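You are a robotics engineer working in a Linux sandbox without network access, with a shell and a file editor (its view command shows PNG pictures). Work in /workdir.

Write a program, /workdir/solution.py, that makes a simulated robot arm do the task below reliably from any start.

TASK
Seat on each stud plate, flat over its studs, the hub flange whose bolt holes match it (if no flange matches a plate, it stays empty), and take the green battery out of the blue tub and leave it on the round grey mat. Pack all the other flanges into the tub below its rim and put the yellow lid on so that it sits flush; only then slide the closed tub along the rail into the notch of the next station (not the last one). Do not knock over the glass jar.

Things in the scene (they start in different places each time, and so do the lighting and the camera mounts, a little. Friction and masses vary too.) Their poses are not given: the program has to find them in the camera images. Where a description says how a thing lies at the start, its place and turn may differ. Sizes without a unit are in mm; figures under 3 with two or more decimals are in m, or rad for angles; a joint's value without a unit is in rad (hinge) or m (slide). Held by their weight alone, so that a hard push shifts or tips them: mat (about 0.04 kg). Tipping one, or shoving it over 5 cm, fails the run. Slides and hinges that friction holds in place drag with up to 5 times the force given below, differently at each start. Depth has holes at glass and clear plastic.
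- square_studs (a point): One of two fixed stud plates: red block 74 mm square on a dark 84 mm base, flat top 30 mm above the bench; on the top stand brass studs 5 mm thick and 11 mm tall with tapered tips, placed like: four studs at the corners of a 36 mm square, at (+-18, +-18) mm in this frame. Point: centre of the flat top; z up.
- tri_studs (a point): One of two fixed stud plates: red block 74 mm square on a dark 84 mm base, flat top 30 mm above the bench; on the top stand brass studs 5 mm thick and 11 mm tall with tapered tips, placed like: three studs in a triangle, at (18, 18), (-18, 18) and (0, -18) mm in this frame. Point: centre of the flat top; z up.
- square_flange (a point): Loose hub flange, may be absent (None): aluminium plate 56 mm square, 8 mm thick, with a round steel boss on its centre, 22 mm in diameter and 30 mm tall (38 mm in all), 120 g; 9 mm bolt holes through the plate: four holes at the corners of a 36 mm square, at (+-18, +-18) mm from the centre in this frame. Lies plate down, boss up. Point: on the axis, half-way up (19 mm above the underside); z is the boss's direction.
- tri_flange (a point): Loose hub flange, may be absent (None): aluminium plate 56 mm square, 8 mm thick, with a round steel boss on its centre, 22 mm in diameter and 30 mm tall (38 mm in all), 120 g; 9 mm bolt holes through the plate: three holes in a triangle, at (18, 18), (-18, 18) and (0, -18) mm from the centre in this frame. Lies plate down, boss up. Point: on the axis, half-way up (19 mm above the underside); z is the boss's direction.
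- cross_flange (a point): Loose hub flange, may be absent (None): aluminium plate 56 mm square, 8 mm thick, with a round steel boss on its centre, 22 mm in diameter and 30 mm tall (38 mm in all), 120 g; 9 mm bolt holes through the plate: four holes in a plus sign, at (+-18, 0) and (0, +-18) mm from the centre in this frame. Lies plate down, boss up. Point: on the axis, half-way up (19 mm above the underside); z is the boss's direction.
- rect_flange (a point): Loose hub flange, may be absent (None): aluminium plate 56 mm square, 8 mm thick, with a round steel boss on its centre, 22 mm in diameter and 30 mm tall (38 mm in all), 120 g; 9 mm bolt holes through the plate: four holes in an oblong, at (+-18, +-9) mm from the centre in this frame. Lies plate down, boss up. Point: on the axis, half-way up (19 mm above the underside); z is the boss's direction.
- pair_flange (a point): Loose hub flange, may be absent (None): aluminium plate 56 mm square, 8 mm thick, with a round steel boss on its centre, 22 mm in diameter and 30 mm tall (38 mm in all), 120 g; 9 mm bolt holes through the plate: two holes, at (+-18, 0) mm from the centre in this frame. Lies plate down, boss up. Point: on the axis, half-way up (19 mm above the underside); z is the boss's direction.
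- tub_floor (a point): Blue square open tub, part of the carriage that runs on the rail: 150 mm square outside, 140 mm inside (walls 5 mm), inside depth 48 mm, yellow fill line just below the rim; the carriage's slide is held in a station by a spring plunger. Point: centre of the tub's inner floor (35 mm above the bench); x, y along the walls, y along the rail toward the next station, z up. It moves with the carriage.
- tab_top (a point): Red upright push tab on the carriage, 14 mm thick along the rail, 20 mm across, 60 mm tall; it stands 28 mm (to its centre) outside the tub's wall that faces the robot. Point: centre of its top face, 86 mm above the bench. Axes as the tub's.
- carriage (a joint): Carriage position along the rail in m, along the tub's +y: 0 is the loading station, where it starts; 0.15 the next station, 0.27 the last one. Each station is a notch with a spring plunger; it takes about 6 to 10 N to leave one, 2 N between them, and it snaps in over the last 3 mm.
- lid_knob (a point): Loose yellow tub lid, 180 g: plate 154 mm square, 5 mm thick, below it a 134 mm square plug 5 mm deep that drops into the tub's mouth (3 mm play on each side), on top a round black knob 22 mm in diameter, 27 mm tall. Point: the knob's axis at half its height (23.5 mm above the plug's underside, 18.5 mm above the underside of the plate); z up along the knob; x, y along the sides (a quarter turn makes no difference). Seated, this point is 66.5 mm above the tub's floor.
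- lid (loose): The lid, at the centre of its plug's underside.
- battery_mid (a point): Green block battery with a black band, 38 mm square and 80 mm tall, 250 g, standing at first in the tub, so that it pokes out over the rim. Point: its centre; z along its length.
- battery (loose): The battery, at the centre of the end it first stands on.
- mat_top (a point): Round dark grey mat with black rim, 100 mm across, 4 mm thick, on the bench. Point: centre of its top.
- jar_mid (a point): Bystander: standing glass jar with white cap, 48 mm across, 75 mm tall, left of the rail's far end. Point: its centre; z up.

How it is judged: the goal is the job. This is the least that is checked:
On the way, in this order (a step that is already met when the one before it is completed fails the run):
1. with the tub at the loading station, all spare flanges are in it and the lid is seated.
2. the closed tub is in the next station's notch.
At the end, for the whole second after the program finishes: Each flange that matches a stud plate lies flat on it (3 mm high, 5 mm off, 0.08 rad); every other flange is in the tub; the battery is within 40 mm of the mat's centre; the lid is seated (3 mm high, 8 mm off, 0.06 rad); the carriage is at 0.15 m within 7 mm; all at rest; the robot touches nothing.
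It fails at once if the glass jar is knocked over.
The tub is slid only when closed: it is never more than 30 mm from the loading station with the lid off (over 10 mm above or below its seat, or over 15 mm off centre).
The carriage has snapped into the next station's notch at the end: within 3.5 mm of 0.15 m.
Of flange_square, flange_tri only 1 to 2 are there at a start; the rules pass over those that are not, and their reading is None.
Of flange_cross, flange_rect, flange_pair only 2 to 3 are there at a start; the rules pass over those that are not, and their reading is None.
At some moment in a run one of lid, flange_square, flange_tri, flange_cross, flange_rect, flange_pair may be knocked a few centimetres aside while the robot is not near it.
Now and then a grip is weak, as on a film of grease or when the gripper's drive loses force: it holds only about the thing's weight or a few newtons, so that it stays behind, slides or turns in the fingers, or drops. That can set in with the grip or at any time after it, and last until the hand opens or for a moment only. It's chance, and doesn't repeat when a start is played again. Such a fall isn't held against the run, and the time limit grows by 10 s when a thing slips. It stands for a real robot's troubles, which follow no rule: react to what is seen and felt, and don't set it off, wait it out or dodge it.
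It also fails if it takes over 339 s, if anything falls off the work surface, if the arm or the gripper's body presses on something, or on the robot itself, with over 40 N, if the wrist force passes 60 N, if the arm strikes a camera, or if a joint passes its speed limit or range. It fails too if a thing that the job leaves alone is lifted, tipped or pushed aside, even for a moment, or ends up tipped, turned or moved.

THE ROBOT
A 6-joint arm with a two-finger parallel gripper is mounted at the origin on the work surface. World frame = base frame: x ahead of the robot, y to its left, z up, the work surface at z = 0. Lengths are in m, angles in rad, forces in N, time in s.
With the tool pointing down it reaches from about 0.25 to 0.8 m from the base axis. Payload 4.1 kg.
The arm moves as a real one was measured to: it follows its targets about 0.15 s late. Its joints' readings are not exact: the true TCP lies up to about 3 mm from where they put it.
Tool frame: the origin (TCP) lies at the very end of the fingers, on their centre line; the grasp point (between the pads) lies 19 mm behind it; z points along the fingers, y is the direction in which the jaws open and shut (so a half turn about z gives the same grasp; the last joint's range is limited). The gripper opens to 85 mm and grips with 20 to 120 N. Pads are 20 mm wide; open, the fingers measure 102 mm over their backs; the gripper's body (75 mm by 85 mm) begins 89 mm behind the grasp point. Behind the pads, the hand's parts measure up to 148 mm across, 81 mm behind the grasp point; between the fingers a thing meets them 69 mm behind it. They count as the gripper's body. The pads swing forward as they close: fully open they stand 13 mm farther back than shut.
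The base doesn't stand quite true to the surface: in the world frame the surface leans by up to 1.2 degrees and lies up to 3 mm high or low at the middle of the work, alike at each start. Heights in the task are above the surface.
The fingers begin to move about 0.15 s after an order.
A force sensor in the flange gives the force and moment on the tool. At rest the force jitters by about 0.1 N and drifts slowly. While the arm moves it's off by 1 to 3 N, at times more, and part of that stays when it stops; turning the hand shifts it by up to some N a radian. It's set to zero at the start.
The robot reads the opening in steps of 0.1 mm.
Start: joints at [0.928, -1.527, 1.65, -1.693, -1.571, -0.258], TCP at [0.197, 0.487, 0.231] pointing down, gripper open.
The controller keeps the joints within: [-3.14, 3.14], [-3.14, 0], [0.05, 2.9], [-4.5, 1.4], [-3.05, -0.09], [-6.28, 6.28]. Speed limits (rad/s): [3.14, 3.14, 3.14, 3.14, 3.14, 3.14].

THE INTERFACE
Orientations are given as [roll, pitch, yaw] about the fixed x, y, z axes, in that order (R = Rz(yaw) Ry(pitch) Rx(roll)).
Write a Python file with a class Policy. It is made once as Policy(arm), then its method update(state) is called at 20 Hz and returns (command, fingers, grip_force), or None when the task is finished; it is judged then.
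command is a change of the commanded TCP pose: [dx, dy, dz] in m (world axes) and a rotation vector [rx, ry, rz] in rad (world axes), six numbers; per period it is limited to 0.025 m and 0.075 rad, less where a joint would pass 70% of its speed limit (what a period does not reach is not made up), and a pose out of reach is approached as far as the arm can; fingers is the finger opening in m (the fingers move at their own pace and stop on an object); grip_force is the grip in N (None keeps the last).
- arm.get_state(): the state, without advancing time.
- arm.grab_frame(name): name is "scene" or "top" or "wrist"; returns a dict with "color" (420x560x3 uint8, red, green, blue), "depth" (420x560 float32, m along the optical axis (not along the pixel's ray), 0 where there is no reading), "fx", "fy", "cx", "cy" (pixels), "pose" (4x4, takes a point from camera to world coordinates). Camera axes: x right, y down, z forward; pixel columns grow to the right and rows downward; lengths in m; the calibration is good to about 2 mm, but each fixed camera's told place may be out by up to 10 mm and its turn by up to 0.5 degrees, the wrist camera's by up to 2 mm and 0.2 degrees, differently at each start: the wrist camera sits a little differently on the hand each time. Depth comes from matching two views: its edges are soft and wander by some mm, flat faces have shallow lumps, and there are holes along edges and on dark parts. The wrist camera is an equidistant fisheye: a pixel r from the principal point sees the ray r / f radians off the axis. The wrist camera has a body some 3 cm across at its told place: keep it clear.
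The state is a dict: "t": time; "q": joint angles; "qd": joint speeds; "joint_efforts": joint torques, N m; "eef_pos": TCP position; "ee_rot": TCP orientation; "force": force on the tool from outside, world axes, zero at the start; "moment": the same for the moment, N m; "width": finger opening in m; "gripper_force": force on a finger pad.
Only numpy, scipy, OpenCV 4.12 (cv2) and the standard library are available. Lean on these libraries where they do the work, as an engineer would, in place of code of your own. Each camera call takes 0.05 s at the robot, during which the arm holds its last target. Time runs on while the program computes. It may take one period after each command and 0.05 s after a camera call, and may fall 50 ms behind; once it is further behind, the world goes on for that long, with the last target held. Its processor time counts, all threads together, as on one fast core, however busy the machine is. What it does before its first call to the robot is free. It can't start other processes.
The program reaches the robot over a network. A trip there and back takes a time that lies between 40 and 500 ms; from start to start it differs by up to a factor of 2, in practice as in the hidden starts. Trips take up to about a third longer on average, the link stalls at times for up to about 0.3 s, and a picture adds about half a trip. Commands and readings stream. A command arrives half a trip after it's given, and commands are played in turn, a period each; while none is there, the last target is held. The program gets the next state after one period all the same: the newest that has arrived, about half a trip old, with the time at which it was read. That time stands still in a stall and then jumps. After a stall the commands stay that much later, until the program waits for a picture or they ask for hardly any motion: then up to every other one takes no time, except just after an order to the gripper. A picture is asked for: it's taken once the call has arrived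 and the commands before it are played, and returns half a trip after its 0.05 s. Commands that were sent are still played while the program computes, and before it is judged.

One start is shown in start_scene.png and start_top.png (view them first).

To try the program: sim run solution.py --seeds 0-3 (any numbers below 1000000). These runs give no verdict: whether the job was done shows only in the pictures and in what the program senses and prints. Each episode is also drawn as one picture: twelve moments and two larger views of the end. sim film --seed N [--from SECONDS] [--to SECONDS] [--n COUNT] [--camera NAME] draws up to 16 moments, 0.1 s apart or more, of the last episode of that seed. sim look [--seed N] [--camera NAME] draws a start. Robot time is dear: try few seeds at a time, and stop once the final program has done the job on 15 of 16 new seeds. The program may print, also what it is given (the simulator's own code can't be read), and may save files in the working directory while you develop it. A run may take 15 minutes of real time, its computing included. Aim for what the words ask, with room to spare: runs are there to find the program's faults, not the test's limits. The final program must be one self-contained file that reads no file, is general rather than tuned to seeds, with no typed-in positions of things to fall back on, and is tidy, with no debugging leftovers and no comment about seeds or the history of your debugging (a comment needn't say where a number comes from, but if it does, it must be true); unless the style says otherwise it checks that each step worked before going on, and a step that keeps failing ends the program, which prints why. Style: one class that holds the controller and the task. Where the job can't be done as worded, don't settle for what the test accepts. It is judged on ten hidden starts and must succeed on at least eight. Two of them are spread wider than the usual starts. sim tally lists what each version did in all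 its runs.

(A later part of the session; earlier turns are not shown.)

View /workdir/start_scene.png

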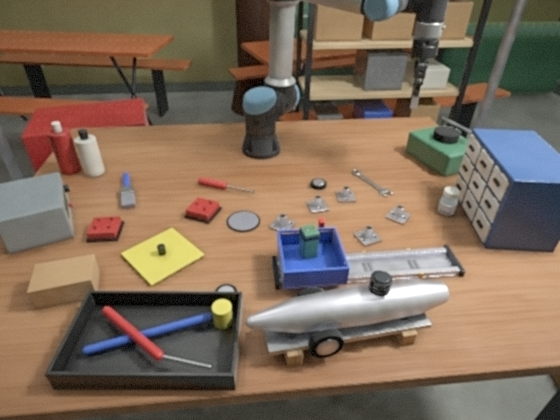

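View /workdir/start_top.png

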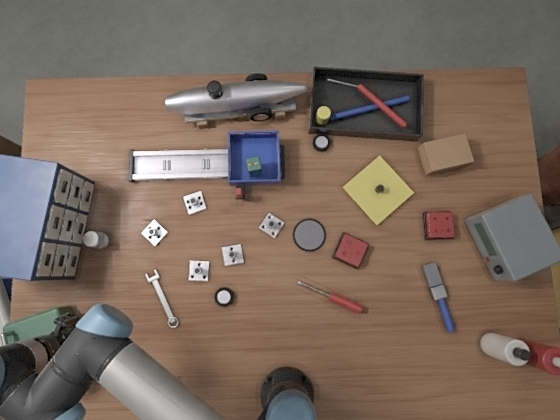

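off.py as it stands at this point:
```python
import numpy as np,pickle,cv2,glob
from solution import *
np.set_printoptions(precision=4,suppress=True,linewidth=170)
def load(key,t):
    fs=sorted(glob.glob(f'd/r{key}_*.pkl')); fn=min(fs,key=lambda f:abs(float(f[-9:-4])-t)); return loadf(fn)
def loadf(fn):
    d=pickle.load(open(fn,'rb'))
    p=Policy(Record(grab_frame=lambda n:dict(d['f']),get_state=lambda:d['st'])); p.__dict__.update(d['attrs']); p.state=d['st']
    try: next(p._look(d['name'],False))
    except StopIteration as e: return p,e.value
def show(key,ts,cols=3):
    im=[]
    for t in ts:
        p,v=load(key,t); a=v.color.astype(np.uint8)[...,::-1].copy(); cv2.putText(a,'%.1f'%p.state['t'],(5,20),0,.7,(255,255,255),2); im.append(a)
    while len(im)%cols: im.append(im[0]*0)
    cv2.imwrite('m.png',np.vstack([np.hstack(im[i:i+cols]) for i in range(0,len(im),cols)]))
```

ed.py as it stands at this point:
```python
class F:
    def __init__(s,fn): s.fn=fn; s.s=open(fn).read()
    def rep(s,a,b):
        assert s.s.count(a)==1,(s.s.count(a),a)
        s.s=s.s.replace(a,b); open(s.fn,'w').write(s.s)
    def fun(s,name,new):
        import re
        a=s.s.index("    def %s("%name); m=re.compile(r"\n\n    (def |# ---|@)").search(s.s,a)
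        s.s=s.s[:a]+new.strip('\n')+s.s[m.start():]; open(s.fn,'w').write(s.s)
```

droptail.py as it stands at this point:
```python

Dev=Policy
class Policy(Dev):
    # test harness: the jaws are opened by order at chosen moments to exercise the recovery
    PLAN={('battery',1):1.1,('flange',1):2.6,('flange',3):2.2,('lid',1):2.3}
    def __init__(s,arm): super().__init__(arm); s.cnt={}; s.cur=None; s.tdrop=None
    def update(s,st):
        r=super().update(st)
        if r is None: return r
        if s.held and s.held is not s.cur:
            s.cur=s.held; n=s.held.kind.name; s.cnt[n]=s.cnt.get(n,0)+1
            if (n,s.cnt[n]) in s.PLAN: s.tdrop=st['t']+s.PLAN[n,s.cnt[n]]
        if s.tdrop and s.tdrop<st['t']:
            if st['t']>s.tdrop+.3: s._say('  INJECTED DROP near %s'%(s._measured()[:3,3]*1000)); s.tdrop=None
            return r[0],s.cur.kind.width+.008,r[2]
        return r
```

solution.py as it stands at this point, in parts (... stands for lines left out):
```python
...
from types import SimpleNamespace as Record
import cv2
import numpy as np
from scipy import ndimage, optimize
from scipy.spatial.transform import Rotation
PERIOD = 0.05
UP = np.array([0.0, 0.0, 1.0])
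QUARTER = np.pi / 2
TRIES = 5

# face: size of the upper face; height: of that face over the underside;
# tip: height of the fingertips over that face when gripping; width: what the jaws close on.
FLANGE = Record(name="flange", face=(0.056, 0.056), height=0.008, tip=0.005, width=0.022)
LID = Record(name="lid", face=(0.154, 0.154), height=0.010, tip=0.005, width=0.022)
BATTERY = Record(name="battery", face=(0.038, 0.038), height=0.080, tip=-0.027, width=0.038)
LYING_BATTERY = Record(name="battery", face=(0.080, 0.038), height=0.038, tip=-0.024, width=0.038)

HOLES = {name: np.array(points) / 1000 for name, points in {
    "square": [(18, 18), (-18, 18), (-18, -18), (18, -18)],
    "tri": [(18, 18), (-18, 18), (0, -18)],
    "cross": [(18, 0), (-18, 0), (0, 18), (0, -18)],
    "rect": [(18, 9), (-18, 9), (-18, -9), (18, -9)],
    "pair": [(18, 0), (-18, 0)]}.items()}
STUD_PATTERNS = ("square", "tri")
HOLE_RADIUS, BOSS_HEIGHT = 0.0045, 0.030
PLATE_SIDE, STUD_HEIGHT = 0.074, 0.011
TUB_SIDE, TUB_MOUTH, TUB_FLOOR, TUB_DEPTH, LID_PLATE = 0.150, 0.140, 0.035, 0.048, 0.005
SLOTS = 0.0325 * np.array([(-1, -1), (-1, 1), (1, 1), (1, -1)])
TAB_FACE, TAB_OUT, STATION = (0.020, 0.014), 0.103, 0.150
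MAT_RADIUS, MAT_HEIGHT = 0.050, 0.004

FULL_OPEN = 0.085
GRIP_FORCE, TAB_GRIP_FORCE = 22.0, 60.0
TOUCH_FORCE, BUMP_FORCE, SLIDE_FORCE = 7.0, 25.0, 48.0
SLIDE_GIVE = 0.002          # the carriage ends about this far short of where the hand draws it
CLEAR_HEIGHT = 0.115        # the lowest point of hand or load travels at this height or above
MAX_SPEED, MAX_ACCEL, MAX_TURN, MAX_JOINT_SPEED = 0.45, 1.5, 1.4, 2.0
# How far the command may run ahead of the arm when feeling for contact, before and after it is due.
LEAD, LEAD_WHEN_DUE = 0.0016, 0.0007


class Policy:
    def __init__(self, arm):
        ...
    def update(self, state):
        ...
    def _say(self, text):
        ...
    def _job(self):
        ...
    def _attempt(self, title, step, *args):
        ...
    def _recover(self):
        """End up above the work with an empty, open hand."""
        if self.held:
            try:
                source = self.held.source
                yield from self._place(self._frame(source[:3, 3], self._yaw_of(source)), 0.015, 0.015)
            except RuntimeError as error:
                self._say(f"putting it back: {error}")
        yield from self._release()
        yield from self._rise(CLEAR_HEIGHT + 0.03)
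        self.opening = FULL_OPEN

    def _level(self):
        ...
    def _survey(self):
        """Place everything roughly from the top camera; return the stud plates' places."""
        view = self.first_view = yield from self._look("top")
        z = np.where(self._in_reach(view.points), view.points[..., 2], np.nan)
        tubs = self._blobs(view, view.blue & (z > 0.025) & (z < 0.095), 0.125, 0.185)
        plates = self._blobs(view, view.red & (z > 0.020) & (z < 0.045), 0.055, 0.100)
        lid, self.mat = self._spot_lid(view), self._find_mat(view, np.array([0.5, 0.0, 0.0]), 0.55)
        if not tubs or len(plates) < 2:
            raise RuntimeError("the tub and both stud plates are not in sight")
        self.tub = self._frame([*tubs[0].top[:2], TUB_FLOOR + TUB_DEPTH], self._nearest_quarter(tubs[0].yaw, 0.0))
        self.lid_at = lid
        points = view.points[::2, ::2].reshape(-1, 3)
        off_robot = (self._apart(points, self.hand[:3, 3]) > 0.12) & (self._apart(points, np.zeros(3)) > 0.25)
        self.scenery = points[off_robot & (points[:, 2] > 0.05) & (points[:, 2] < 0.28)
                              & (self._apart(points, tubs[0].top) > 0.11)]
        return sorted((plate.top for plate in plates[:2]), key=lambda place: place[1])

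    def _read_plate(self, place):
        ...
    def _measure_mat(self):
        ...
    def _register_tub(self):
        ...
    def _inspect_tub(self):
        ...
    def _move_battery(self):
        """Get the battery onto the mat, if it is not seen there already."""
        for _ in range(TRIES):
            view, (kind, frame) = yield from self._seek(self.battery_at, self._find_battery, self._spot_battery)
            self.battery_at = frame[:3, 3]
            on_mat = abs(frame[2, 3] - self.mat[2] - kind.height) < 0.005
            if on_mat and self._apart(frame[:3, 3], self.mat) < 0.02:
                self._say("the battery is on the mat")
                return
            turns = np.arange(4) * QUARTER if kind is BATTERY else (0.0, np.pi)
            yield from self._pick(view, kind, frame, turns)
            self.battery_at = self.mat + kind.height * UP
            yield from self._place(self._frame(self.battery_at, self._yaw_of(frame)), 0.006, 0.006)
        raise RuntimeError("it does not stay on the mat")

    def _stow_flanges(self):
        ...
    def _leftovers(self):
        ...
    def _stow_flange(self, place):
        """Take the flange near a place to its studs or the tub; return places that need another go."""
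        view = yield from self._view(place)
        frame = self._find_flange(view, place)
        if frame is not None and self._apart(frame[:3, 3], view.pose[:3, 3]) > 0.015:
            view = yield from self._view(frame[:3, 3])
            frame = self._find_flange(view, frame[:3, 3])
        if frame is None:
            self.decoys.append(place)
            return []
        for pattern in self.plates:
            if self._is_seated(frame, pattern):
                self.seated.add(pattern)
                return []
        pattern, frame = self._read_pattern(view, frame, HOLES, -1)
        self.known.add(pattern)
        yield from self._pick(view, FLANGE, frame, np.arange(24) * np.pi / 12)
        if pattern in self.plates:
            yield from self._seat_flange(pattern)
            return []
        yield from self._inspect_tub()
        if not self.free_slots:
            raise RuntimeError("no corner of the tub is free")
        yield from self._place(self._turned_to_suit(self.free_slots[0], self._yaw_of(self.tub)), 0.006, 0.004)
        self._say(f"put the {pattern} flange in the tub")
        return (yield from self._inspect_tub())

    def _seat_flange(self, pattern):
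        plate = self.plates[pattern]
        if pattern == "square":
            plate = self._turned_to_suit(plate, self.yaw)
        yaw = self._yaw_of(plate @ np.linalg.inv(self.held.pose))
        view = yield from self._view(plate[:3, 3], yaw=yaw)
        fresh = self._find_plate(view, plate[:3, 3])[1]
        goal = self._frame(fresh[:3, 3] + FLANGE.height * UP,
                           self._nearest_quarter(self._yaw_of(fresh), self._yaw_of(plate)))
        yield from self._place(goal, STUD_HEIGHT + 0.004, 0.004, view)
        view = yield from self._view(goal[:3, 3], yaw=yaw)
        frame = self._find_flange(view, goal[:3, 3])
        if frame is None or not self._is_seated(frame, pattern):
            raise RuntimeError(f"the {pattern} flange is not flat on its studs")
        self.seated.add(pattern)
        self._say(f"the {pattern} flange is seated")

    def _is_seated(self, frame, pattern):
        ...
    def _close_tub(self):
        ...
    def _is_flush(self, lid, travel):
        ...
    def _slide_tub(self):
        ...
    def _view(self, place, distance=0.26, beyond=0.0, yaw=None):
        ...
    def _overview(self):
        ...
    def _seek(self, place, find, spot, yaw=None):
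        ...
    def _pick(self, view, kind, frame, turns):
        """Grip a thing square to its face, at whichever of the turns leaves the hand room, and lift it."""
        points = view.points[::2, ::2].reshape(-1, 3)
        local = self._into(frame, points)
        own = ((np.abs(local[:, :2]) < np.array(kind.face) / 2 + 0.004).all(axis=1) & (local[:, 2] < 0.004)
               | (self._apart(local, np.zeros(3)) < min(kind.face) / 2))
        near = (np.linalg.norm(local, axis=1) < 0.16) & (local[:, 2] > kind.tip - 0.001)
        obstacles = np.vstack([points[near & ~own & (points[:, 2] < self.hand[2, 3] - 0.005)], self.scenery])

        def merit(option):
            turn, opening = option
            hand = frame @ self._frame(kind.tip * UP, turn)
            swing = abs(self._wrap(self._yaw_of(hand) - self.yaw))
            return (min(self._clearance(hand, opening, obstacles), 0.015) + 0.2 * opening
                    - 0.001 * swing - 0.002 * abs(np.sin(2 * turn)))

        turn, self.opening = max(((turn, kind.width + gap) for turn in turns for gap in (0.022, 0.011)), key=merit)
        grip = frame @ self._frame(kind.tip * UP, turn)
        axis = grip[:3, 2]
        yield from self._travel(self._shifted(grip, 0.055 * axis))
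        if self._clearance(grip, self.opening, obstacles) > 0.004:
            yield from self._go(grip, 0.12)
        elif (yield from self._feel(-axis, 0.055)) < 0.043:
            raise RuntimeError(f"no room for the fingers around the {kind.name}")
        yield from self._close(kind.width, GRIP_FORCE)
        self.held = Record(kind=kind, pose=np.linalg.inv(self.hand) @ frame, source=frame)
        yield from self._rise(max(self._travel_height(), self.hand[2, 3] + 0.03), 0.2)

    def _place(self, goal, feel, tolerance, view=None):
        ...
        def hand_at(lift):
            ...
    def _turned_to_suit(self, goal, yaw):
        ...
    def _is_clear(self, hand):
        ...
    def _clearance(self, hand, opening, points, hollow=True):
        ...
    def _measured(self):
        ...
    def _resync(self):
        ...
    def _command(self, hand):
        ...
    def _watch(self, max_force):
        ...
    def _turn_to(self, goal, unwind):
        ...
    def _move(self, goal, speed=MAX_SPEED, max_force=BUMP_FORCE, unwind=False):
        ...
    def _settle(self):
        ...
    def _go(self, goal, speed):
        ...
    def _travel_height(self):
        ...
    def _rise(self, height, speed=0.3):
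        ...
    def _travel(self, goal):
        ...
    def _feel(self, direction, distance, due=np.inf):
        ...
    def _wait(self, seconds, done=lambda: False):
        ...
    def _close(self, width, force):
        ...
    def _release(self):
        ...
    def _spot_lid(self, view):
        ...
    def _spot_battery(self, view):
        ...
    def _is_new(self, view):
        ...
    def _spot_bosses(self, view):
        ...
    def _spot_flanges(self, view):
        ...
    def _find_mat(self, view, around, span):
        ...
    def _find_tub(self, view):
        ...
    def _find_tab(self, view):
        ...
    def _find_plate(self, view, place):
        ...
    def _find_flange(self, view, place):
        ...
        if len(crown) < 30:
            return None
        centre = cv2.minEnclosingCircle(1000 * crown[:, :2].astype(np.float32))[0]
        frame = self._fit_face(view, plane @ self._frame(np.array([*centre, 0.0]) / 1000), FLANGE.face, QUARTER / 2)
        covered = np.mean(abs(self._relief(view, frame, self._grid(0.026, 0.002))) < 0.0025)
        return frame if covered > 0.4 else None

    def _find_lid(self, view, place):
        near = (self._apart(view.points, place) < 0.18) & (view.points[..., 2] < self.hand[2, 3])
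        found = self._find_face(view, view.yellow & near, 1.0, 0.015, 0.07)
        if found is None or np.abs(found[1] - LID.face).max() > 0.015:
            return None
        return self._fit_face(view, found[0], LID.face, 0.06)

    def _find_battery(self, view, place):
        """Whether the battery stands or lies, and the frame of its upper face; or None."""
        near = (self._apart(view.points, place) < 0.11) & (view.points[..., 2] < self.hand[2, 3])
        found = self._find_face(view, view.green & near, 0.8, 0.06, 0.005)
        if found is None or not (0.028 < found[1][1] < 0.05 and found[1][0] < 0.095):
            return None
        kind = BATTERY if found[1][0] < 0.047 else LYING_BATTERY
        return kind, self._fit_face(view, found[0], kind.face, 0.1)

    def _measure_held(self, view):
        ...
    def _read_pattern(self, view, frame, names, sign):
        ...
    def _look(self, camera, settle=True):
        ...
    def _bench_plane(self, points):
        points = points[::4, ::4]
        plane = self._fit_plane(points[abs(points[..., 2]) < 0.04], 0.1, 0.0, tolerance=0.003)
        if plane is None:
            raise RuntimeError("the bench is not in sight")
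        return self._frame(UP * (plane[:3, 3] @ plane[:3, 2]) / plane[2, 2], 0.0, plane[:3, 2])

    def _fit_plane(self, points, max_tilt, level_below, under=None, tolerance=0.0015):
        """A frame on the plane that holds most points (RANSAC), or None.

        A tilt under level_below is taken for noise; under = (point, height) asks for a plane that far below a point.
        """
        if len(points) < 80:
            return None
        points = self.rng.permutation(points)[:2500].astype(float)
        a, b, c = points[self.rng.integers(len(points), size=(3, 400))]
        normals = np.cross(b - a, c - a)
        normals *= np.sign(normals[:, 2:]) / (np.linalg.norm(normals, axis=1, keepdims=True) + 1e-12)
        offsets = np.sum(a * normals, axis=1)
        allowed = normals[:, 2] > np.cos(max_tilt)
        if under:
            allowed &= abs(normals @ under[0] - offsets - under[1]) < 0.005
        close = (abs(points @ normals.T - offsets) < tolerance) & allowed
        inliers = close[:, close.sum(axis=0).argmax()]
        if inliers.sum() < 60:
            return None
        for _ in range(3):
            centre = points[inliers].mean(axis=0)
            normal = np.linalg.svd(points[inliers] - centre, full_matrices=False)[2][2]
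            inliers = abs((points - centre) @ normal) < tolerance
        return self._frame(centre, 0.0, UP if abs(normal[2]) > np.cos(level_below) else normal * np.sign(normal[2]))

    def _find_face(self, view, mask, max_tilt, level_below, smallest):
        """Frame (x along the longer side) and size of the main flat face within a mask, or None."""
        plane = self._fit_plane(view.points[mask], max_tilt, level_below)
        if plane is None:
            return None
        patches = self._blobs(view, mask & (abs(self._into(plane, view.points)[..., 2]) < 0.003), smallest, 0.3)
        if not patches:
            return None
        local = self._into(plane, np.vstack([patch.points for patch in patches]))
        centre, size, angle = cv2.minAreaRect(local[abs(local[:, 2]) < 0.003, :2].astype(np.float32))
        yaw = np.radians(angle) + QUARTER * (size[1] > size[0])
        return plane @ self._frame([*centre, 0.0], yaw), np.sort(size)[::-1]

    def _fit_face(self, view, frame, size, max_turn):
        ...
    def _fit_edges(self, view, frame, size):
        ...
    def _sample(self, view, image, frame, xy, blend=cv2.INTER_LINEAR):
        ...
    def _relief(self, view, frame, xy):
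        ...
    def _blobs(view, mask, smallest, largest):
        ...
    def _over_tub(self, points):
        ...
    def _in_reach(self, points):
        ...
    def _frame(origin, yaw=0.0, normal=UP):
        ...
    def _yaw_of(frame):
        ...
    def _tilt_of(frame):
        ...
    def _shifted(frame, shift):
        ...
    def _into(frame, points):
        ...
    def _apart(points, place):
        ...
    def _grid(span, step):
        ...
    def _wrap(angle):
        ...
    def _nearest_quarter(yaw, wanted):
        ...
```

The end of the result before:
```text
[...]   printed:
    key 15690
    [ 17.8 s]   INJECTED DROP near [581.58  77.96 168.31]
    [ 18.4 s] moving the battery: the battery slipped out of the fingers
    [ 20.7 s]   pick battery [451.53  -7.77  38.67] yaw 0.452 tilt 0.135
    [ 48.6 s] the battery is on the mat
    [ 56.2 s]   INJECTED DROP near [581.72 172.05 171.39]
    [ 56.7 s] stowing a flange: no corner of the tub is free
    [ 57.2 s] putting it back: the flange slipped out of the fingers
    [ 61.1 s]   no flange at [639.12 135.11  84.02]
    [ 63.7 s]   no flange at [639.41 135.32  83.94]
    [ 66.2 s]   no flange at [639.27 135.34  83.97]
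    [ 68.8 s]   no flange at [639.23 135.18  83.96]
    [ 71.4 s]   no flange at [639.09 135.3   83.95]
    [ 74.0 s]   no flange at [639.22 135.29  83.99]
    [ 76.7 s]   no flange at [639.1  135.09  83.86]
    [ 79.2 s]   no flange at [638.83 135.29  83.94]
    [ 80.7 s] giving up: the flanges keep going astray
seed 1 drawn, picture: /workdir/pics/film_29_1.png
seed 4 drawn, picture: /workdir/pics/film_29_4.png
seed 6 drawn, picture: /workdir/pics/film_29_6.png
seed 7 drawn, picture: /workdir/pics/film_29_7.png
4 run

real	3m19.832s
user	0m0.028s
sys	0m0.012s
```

```bash
cd /workdir; ls d | grep r44195 | tr '\n' ' '; python3 -c "
from off import *
o=[]
for k,ts in(('01786',[19,44,56.6]),('44195',[33,63,107.8]),('99552',[21,40.5,51]),('15690',[20.5,48.4,61])):
  show(k,ts);o.append(cv2.imread('m.png'))
cv2.imwrite('m.png',np.vstack(o))
for f in sorted(glob.glob('d/r44195*'))[:14]:
  p,v=loadf(f);print(f,p.hand[:3,3],p.yaw)
"
```

View /workdir/m.png

```text
r44195_000.0.pkl r44195_000.8.pkl r44195_005.8.pkl r44195_007.2.pkl r44195_009.3.pkl r44195_011.8.pkl r44195_013.2.pkl r44195_032.1.pkl r44195_035.1.pkl r44195_037.9.pkl r44195_055.3.pkl r44195_058.0.pkl r44195_060.7.pkl r44195_063.3.pkl r44195_065.0.pkl r44195_071.4.pkl r44195_076.3.pkl r44195_080.0.pkl r44195_081.8.pkl r44195_087.3.pkl r44195_089.8.pkl r44195_094.0.pkl r44195_096.3.pkl r44195_099.1.pkl r44195_105.6.pkl r44195_106.5.pkl r44195_107.8.pkl r44195_109.3.pkl r44195_110.6.pkl r44195_112.1.pkl r44195_113.3.pkl r44195_114.8.pkl r44195_116.0.pkl r44195_117.4.pkl r44195_118.6.pkl r44195_120.1.pkl r44195_121.3.pkl r44195_122.7.pkl d/r44195_000.0.pkl [0.1971 0.4866 0.2312] 0.0
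d/r44195_000.8.pkl [0.1969 0.4828 0.2367] 1.1860202889250617
d/r44195_005.8.pkl [ 0.3548 -0.4224  0.115 ] 0.7999999999999998
d/r44195_007.2.pkl [ 0.2339 -0.3339  0.115 ] 0.7999999999999998
d/r44195_009.3.pkl [ 0.4116 -0.1854  0.1448] 0.7999999999999998
d/r44195_011.8.pkl [0.578  0.1315 0.1739] -0.08307997336611184
d/r44195_013.2.pkl [0.6016 0.1293 0.2025] -0.08307997336611184
d/r44195_032.1.pkl [ 0.4312 -0.1273  0.1735] -0.32451054300224325
d/r44195_035.1.pkl [ 0.1969 -0.4828  0.2367] 0.0
d/r44195_037.9.pkl [ 0.5051 -0.0337  0.212 ] 0.0
d/r44195_055.3.pkl [ 0.472 -0.162  0.168] -0.10321603133489132
d/r44195_058.0.pkl [ 0.468  -0.1605  0.0614] -0.10054564301010105
d/r44195_060.7.pkl [ 0.4693 -0.1591  0.0554] -0.17342111087743284
d/r44195_063.3.pkl [ 0.4264 -0.1338  0.1735] -0.17342111087743284
```

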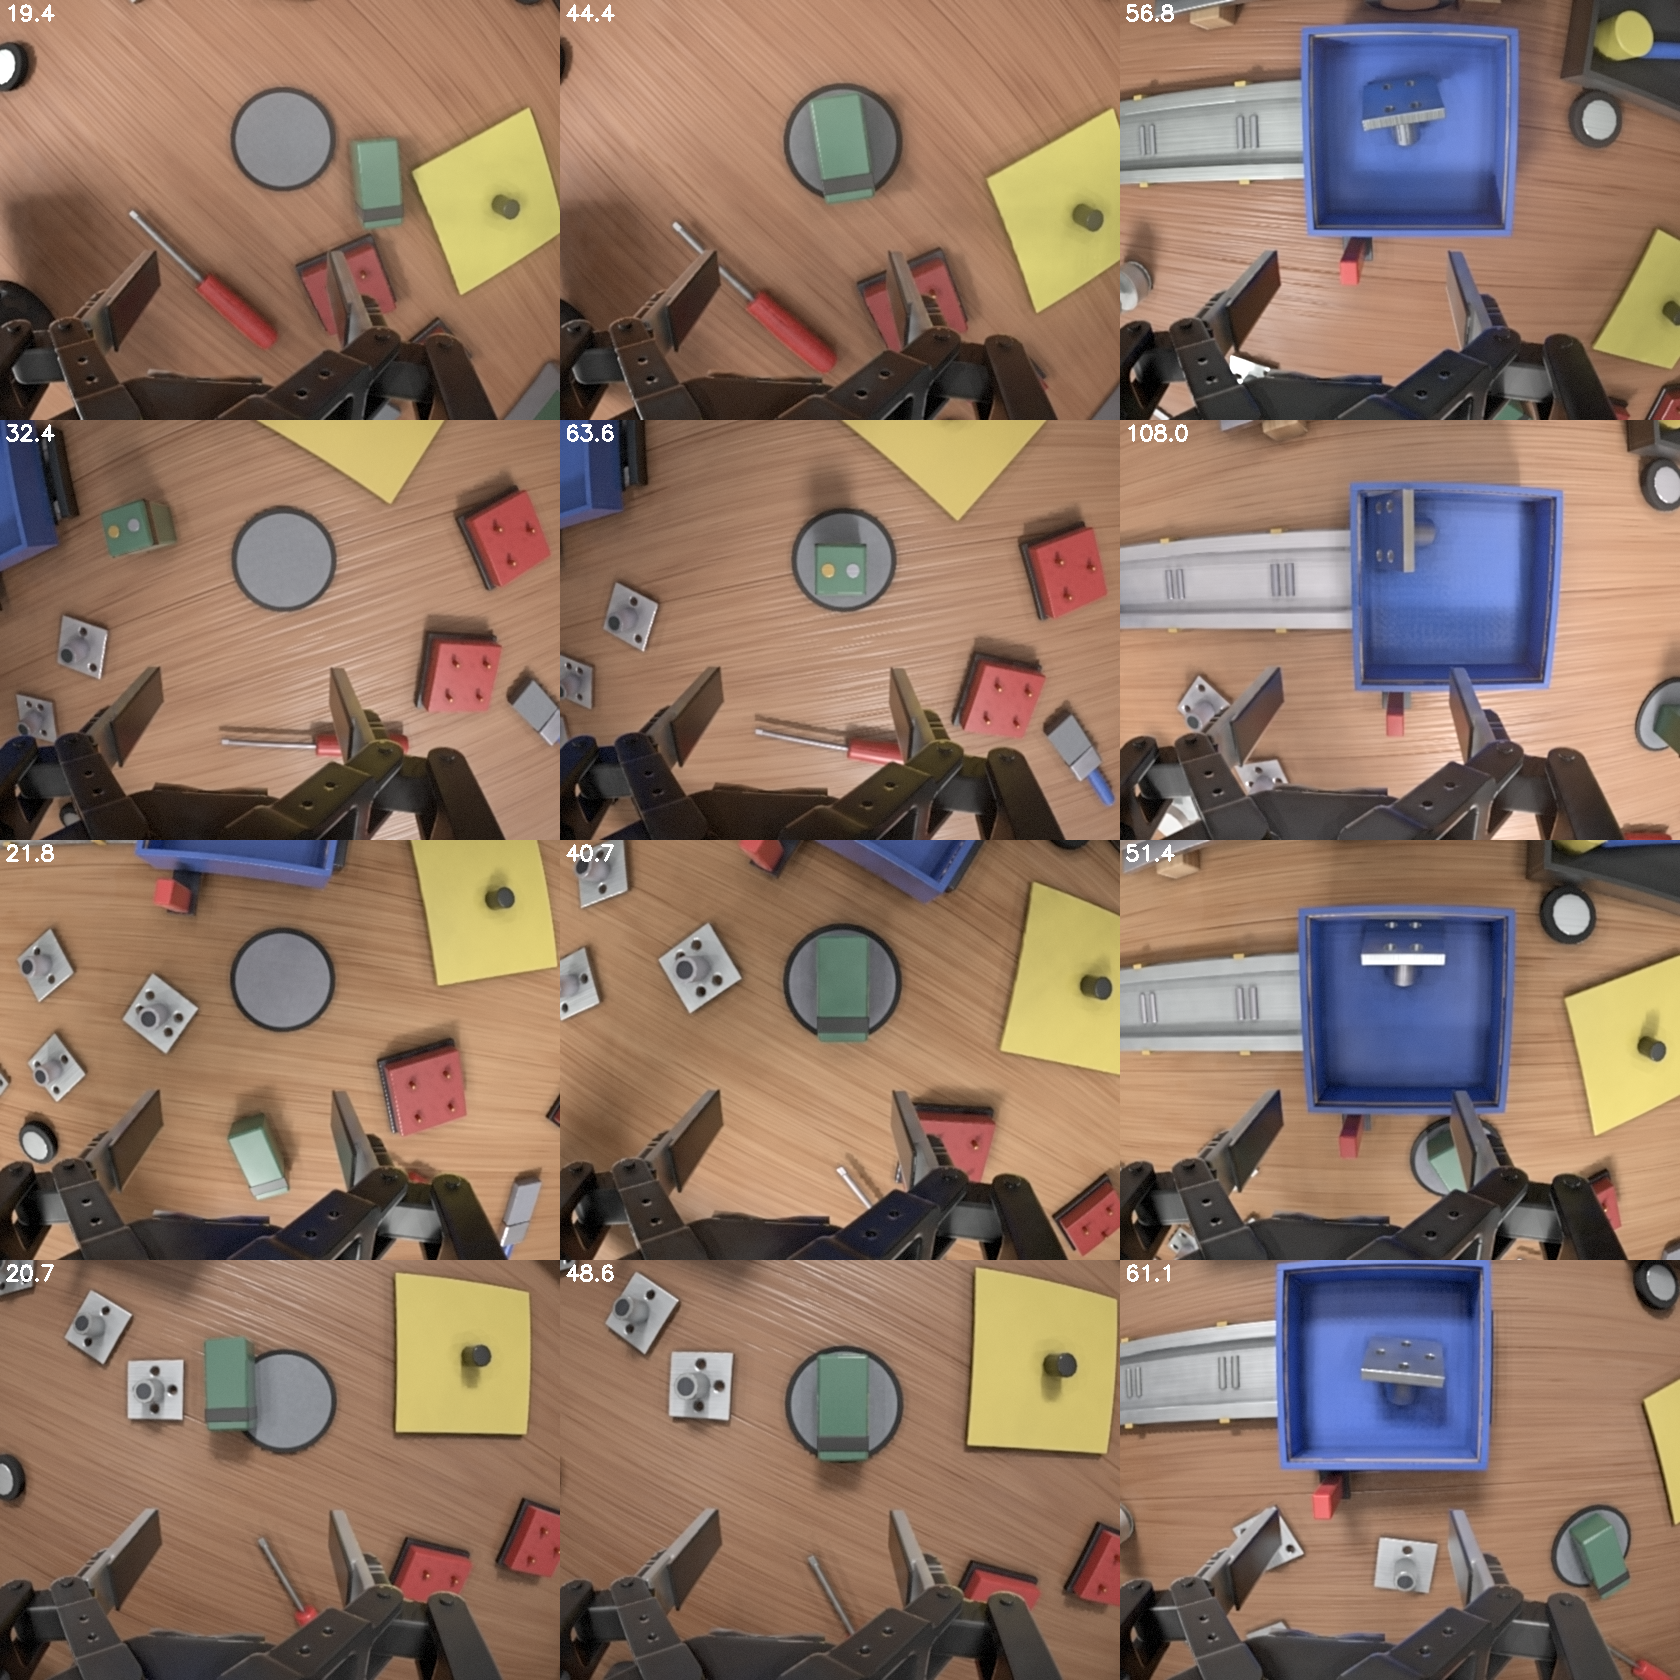

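```bash
cd /workdir; python3 - <<'E'
from ed import F
f=F('solution.py')
f.rep("LID = Record(",'''TIPPED_FLANGE = Record(name="flange", face=(0.056, 0.008), height=0.056, tip=-0.013, width=0.008)
LID = Record(''')
f.rep("SLIDE_GIVE =","RIGHTING_LEAN = 0.75        # a flange stood on its edge and leaned back this far falls boss up\nSLIDE_GIVE =")
f.rep("""        if frame is None:
            self.decoys.append(place)
            return []
""","""        if frame is None:
            return (yield from self._right_flange(view, place))
""")
f.rep("    def _seat_flange(",'''    def _right_flange(self, view, place):
        """If a flange lies on its side here, lift it by its edge and lay it on free bench; return where."""
        edge = self._find_tipped_flange(view, place)
        if edge is None:
            self.decoys.append(place)
            return []
        self._say("righting a flange that lies on its side")
        # Of the two ways to pinch it, take the one that keeps the camera away from the forearm.
        camera_side = np.arctan2(place[1], place[0]) + QUARTER / 2
        turn = 0.0 if np.cos(self._yaw_of(edge) - camera_side) > 0 else np.pi
        hand = self._righting_pose(np.cos(turn))
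        yield from self._pick(view, TIPPED_FLANGE, edge, [turn])
        yield from self._travel(self._shifted(hand, 0.010 * UP))
        yield from self._feel(-UP, 0.010)
        yield from self._release()
        yield from self._move(self._shifted(self.hand, 0.06 * hand[:3, 2]), 0.08)
        return [np.array([*hand[:2, 3], FLANGE.height + BOSS_HEIGHT])]

    def _righting_pose(self, side):
        """A hand frame, leaning to one side, that stands a pinched flange on the barest patch of bench."""
        view = self.first_view
        bare = (view.points[..., 2] < 0.007) & ~view.grey & ~view.yellow
        room = cv2.distanceTransform(cv2.medianBlur(bare.astype(np.uint8), 3), cv2.DIST_L2, 5)[::6, ::6]
        spots = view.points[::6, ::6]
        handy = (abs(self._apart(spots, np.zeros(3)) - 0.48) < 0.12) & (spots[..., 0] > 0.25)
        things = np.vstack([view.points[abs(view.points[..., 2] - 0.12) < 0.11], self.battery_at])

        def hand_at(spot):
            yaw = np.arctan2(spot[1], spot[0])
            axis = np.cos(RIGHTING_LEAN) * UP + side * np.sin(RIGHTING_LEAN) * self._frame(spot, yaw)[:3, 1]
            height = ((TIPPED_FLANGE.height + TIPPED_FLANGE.tip) * np.cos(RIGHTING_LEAN)
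                      + TIPPED_FLANGE.width / 2 * np.sin(RIGHTING_LEAN))
            return self._frame([*spot[:2], height], yaw, axis)

        for spot in spots[handy][np.argsort(-room[handy])[:150]]:
            if self._clearance(hand_at(spot), 0.03, things, hollow=False) > 0.03:
                return hand_at(spot)
        raise RuntimeError("no room on the bench to right it")

    def _seat_flange(''')
f.rep("    def _find_lid(",'''    def _find_tipped_flange(self, view, place):
        """The frame of the upper edge of a flange that rests on its boss, y out of its underside; or None."""
        z = view.points[..., 2]
        near = (self._apart(view.points, place) < 0.055) & (z > place[2] - 0.036) & (z < place[2] + 0.025)
        found = self._find_face(view, near, 1.3, 0.0, 0.01, min_tilt=0.7)
        if found is None or abs(found[1][0] - FLANGE.face[0]) > 0.012:
            return None
        underside = self._fit_face(view, found[0], FLANGE.face, 0.3)
        upward = max((sign * underside[:3, axis] for sign in (1, -1) for axis in (0, 1)), key=lambda way: way[2])
        outward, edge = underside[:3, 2], np.eye(4)
        edge[:3, :3] = np.column_stack([np.cross(outward, upward), outward, upward])
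        edge[:3, 3] = underside[:3, 3] + (FLANGE.face[0] * upward - FLANGE.height * outward) / 2
        return edge

    def _find_lid(''')
f.rep("level_below, smallest):","level_below, smallest, min_tilt=0.0):")
f.rep("view.points[mask], max_tilt, level_below)","view.points[mask], max_tilt, level_below, min_tilt=min_tilt)")
f.rep("under=None, tolerance=0.0015):","under=None, tolerance=0.0015, min_tilt=0.0):")
f.rep("allowed = normals[:, 2] > np.cos(max_tilt)","allowed = (normals[:, 2] > np.cos(max_tilt)) & (normals[:, 2] <= np.cos(min_tilt))")
f.rep("""        if self.held:
            try:""","""        if self.held and self.held.kind is not TIPPED_FLANGE:
            try:""")
f.rep("""        points = view.points[::2, ::2].reshape(-1, 3)
        local = self._into(frame, points)
""","""        sharp = cv2.morphologyEx(view.depth, cv2.MORPH_GRADIENT, np.ones((3, 3), np.uint8)) < 0.008
        points = view.points[::2, ::2][sharp[::2, ::2]]
        local = self._into(frame, points)
""")
f.rep("""        if self._clearance(grip, self.opening, obstacles) > 0.004:
            yield from self._go(grip, 0.12)
        elif (yield from self._feel(-axis, 0.055)) < 0.043:
""","""        tight = next((lift for lift in np.arange(11) * 0.005
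                      if self._clearance(self._shifted(grip, lift * axis), self.opening, obstacles) > 0.004), 0.055)
        yield from self._go(self._shifted(grip, tight * axis), 0.12)
        if tight and (yield from self._feel(-axis, tight)) < tight - 0.012:
""")
f.rep("        return kind, self._fit_face(view, found[0], kind.face, 0.1)","""        frame = self._fit_face(view, found[0], kind.face, 0.1)
        if kind is LYING_BATTERY:
            line = np.linspace((-0.035, 0.0), (0.035, 0.0), 36)
            band = line[self._sample(view, view.color, frame, line)[:, 1].argmin()]
            frame = frame @ self._frame(np.zeros(3), np.pi * (band[0] < 0))
        return kind, frame""")
f.rep("and the frame of its upper face; or None.","and the frame of its upper face (x toward the band); or None.")
f.rep("""            self.battery_at = self.mat + kind.height * UP
""","""            # Laid on its side, it goes a little off centre so that its foot is well inside the rim.
            self.battery_at = self.mat + kind.height * UP + (kind is LYING_BATTERY) * frame[:3, 0] * [0.007, 0.007, 0]
""")
f.rep("(self._apart(view.points, place) < 0.11) & (view.points[..., 2] < self.hand[2, 3])","(self._apart(view.points, place) < 0.13) & (view.points[..., 2] < self.hand[2, 3])")
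E
python3 -c "
from off import *
o=[]
def draw(p,v,F,size):
  a=v.color.astype(np.uint8)[...,::-1].copy();a=cv2.resize(a,None,fx=3,fy=3,interpolation=cv2.INTER_CUBIC)
  uv=np.dstack(np.indices((420,560))[::-1]).astype(np.float32)
  c=p._sample(v,uv,F,np.array([(1,1),(1,-1),(-1,-1),(-1,1)])*np.array(size)/2)*3+1
  cv2.polylines(a,[c.astype(np.int32)],True,(0,255,255),1);return cv2.getRectSubPix(a,(400,400),tuple(map(float,c.mean(0))))
for k,t,pl in(('01786',56.6,[.7158,.0534,.085]),('44195',107.8,[.6915,.141,.085]),('99552',51,[.697,.023,.085]),('15690',61,[.639,.135,.084])):
  p,v=load(k,t);e=p._find_tipped_flange(v,np.array(pl));print(e if e is None else (e[:3,3],p._tilt_of(e),e[:3,0]))
  o.append(draw(p,v,e,TIPPED_FLANGE.face))
  p.first_view=load(k,.8)[1];print([p._righting_pose(s)[:3,3] for s in(1,-1)])
for k,t in(('44195',13.2),('44195',37.9),('15690',20.5),('01786',19)):
  p,v=load(k,t);kind,F=p._find_battery(v,v.pose[:3,3]);o.append(draw(p,v,F,kind.face))
cv2.imwrite('m.png',np.vstack([np.hstack(o[:4]),np.hstack(o[4:])]))
"
```

View /workdir/m.png

```text
(array([0.7111, 0.0526, 0.0856]), np.float64(0.5325070684825143), array([ 0.2557, -0.9667,  0.0136]))
[array([ 0.2534, -0.5287,  0.0342]), array([0.3536, 0.073 , 0.0342])]
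(array([0.6935, 0.1358, 0.0861]), np.float64(0.5294257904252665), array([ 0.9981, -0.0607, -0.0072]))
[array([ 0.2787, -0.5088,  0.0342]), array([ 0.5829, -0.0703,  0.0342])]
(array([0.6924, 0.0235, 0.0851]), np.float64(0.5368371078929797), array([-0.0315, -0.9994,  0.0141]))
[array([ 0.3641, -0.0055,  0.0342]), array([0.3638, 0.0123, 0.0342])]
(array([0.6354, 0.1363, 0.0841]), np.float64(0.5246534980008791), array([-0.1407, -0.99  ,  0.    ]))
[array([ 0.2587, -0.5359,  0.0342]), array([ 0.5992, -0.0293,  0.0342])]
```

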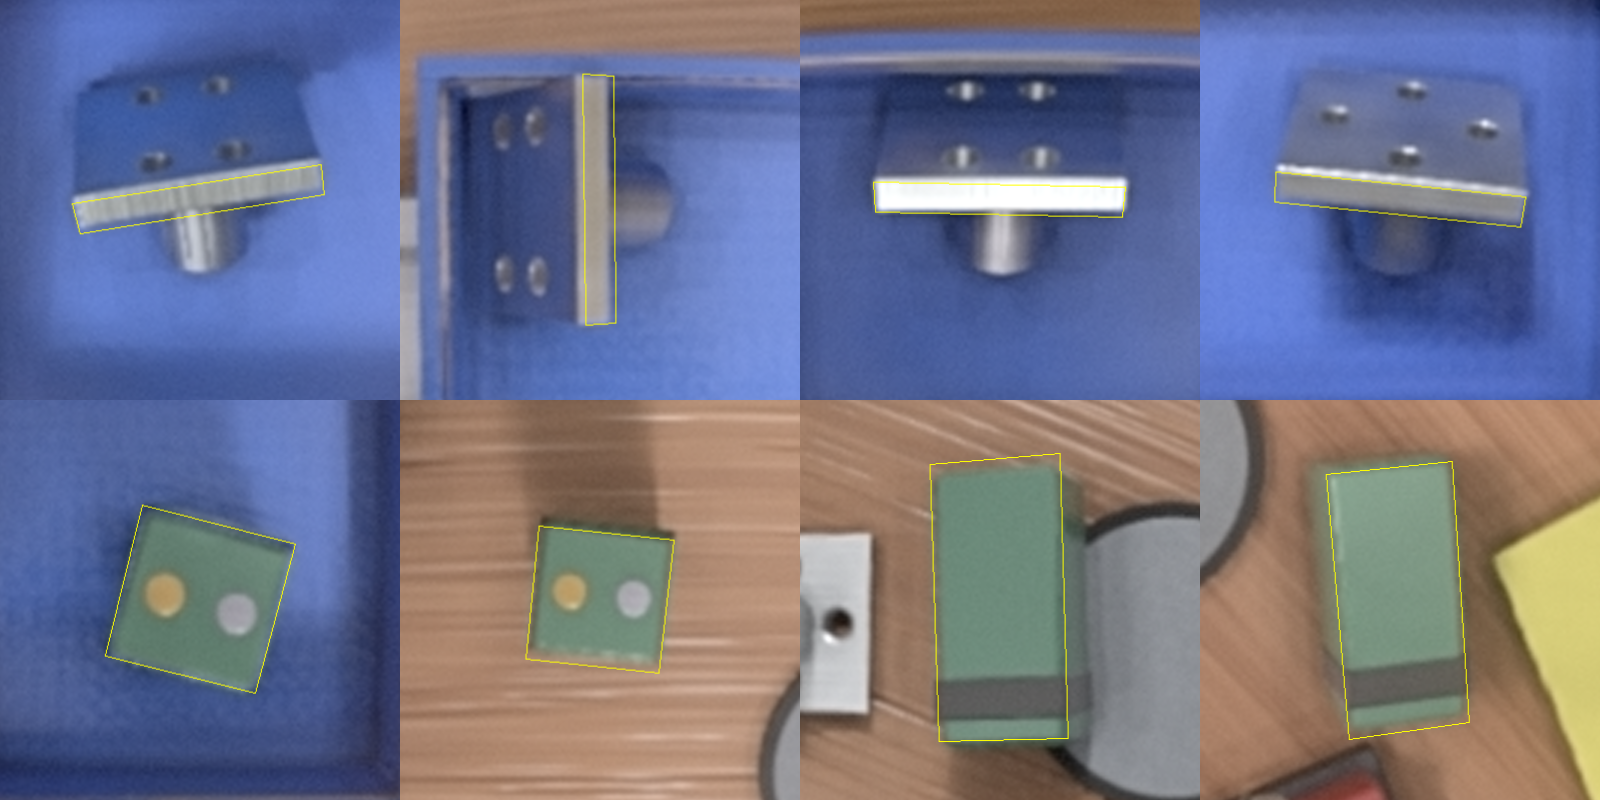

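```bash
cd /workdir; python3 - <<'E'
from ed import F
f=F('solution.py')
f.rep("(spots[..., 0] > 0.25)","(spots[..., 0] > 1.4 * abs(spots[..., 1]))")
g=F('droptail.py');g.rep("{('battery',1):1.1,('flange',1):2.6,('flange',3):2.2,('lid',1):2.3}","{('flange',1):2.3,('lid',1):2.0}")
E
rm d/r*; cat solution.py devtail.py droptail.py > drop.py; time sim run drop.py --seeds 1,4,6,7
```

```text
seed 1: ran (180.47 s, 1.83 s of it while the program computed)
  peaks (forces smoothed over 0.04 s; joint_speed as a share of its limit): {'wrist_N': 16.76, 'joint_speed': 0.58}
  printed:
    key 01786
    [ 16.0 s] moving the battery: the battery slipped out of the fingers
    [ 35.5 s]   held battery [ 2.76  0.81 27.54] yaw 1.554 tilt 0.001 w 36.9
    [ 38.0 s] the battery is on the mat
    [ 43.5 s]   force peak 19
    [ 46.4 s]   INJECTED DROP near [565.18  31.26 172.53]
    [ 47.0 s] stowing a flange: the flange slipped out of the fingers
    [ 68.0 s] put the rect flange in the tub
    [ 76.6 s] stowing a flange: the flange slipped out of the fingers
    [103.6 s]   seat [ 1.31 -4.08  8.85] yaw 0.002 tilt 0.000
    [103.6 s] the tri flange is seated
    [122.8 s] put the cross flange in the tub
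    [144.6 s]   seat [-0.82  0.97  7.9 ] yaw -1.573 tilt 0.000
    [144.6 s] the square flange is seated
    [151.4 s] seated: square, tri; flanges in the tub: 2
    [153.8 s] the battery is on the mat
    [160.9 s]   INJECTED DROP near [674.64 -13.6  129.99]
    [161.9 s]   held lid [-13.85   3.43 -13.67] yaw 1.531 tilt 0.133 w 0.0
    [161.9 s] closing the tub: the lid slipped out of the fingers
    [164.3 s] the lid is flush
    [168.9 s]   force peak 22
    [179.1 s]   lid [ -0.16 149.34   5.4 ] yaw 1.565 tilt 0.000 travel 151.1
    [179.1 s] the closed tub is 151.1 mm along the rail
    [179.1 s] job done
seed 4: ran (176.35 s, 1.9 s of it while the program computed)
  peaks (forces smoothed over 0.04 s; joint_speed as a share of its limit): {'wrist_N': 16.28, 'joint_speed': 0.59}
  printed:
    key 44195
    [ 16.0 s]   force peak 21
    [ 25.8 s] the battery is on the mat
    [ 33.4 s]   INJECTED DROP near [ 432.56 -306.1   127.83]
    [ 33.8 s] stowing a flange: the flange cannot be seen in the hand
    [ 34.0 s] putting it back: the flange slipped out of the fingers
    [ 58.4 s]   seat [ 0.41 -2.3   8.71] yaw -0.003 tilt 0.000
    [ 58.4 s] the tri flange is seated
    [ 73.8 s] put the rect flange in the tub
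    [ 91.4 s] put the pair flange in the tub
    [108.8 s] put the cross flange in the tub
    [129.7 s]   seat [-0.18 -0.78  7.99] yaw -1.572 tilt 0.000
    [129.7 s] the square flange is seated
    [136.8 s] seated: square, tri; flanges in the tub: 3
    [139.0 s] the battery is on the mat
    [146.2 s]   INJECTED DROP near [638.56  11.22 129.8 ]
    [147.3 s]   held lid [-11.93  -3.23 -13.57] yaw 1.430 tilt 0.037 w 0.0
    [147.3 s] closing the tub: the lid slipped out of the fingers
    [149.6 s]   pick lid [648.3   89.35  89.54] yaw 1.533 tilt 0.041
    [160.4 s] the lid is flush
    [175.0 s]   lid [  1.83 150.17   5.27] yaw -3.139 tilt 0.000 travel 150.3
    [175.0 s] the closed tub is 150.3 mm along the rail
    [175.0 s] job done
seed 6: ran (185.47 s, 2.37 s of it while the program computed)
  peaks (forces smoothed over 0.04 s; joint_speed as a share of its limit): {'wrist_N': 15.49, 'joint_speed': 0.54}
  printed:
    key 99552
    [ 27.1 s] the battery is on the mat
    [ 34.5 s]   INJECTED DROP near [587.51  42.57 172.31]
    [ 35.1 s] stowing a flange: the flange slipped out of the fingers
    [ 37.7 s]   no flange at [691.46  41.11  84.75]
    [ 37.7 s] righting a flange that lies on its side
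    [ 37.7 s]   pick flange [685.54  40.09  88.03] yaw -1.587 tilt 0.526
    [ 68.1 s] put the rect flange in the tub
    [ 94.4 s]   seat [ 0.26 -0.97  8.82] yaw -0.003 tilt 0.000
    [ 94.4 s] the tri flange is seated
    [111.9 s] put the pair flange in the tub
    [132.8 s]   seat [-0.42  0.29  7.95] yaw 0.006 tilt 0.000
    [132.8 s] the square flange is seated
    [149.8 s] put the cross flange in the tub
    [155.9 s] seated: square, tri; flanges in the tub: 3
    [158.6 s] the battery is on the mat
    [165.8 s]   INJECTED DROP near [654.88  18.18 129.82]
    [166.3 s]   held lid [-11.4   -2.64 -16.31] yaw 1.450 tilt 0.000 w 15.3
    [166.4 s] closing the tub: the lid slipped out of the fingers
    [168.9 s] the lid is flush
    [174.8 s]   force peak 19
    [178.3 s]   force peak 21
    [184.1 s]   lid [  1.81 149.42   5.33] yaw 1.571 tilt 0.000 travel 150.2
    [184.1 s] the closed tub is 150.2 mm along the rail
    [184.1 s] job done
seed 7: ran (191.24 s, 2.3 s of it while the program computed)
  peaks (forces smoothed over 0.04 s; joint_speed as a share of its limit): {'wrist_N': 17.48, 'joint_speed': 0.55}
  printed:
    key 15690
    [ 27.1 s] the battery is on the mat
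    [ 34.4 s]   INJECTED DROP near [573.85 166.39 171.5 ]
    [ 35.0 s] stowing a flange: no corner of the tub is free
    [ 35.0 s] putting it back: the flange slipped out of the fingers
    [ 37.3 s]   no flange at [677.87 153.42  83.83]
    [ 37.3 s] righting a flange that lies on its side
    [ 37.3 s]   pick flange [676.27 158.16  85.98] yaw -2.948 tilt 0.520
    [ 66.1 s] put the cross flange in the tub
    [ 82.2 s] stowing a flange: no corner of the tub is free
    [ 99.9 s] stowing a flange: the flange slipped out of the fingers
    [110.7 s]   held flange [ 0.41  0.01 -8.51] yaw 0.003 tilt 0.000 w 19.7
    [117.2 s] put the cross flange in the tub
    [141.7 s] put the pair flange in the tub
    [162.7 s]   seat [-0.15  0.71  7.89] yaw -0.002 tilt 0.000
    [162.7 s] the square flange is seated
    [172.4 s] stowing a flange: no corner of the tub is free
    [189.8 s] giving up: the flanges keep going astray
seed 1 drawn, picture: /workdir/pics/film_33_1.png
seed 4 drawn, picture: /workdir/pics/film_33_4.png
seed 6 drawn, picture: /workdir/pics/film_33_6.png
seed 7 drawn, picture: /workdir/pics/film_33_7.png
4 run

real	5m36.400s
user	0m0.030s
sys	0m0.007s
```

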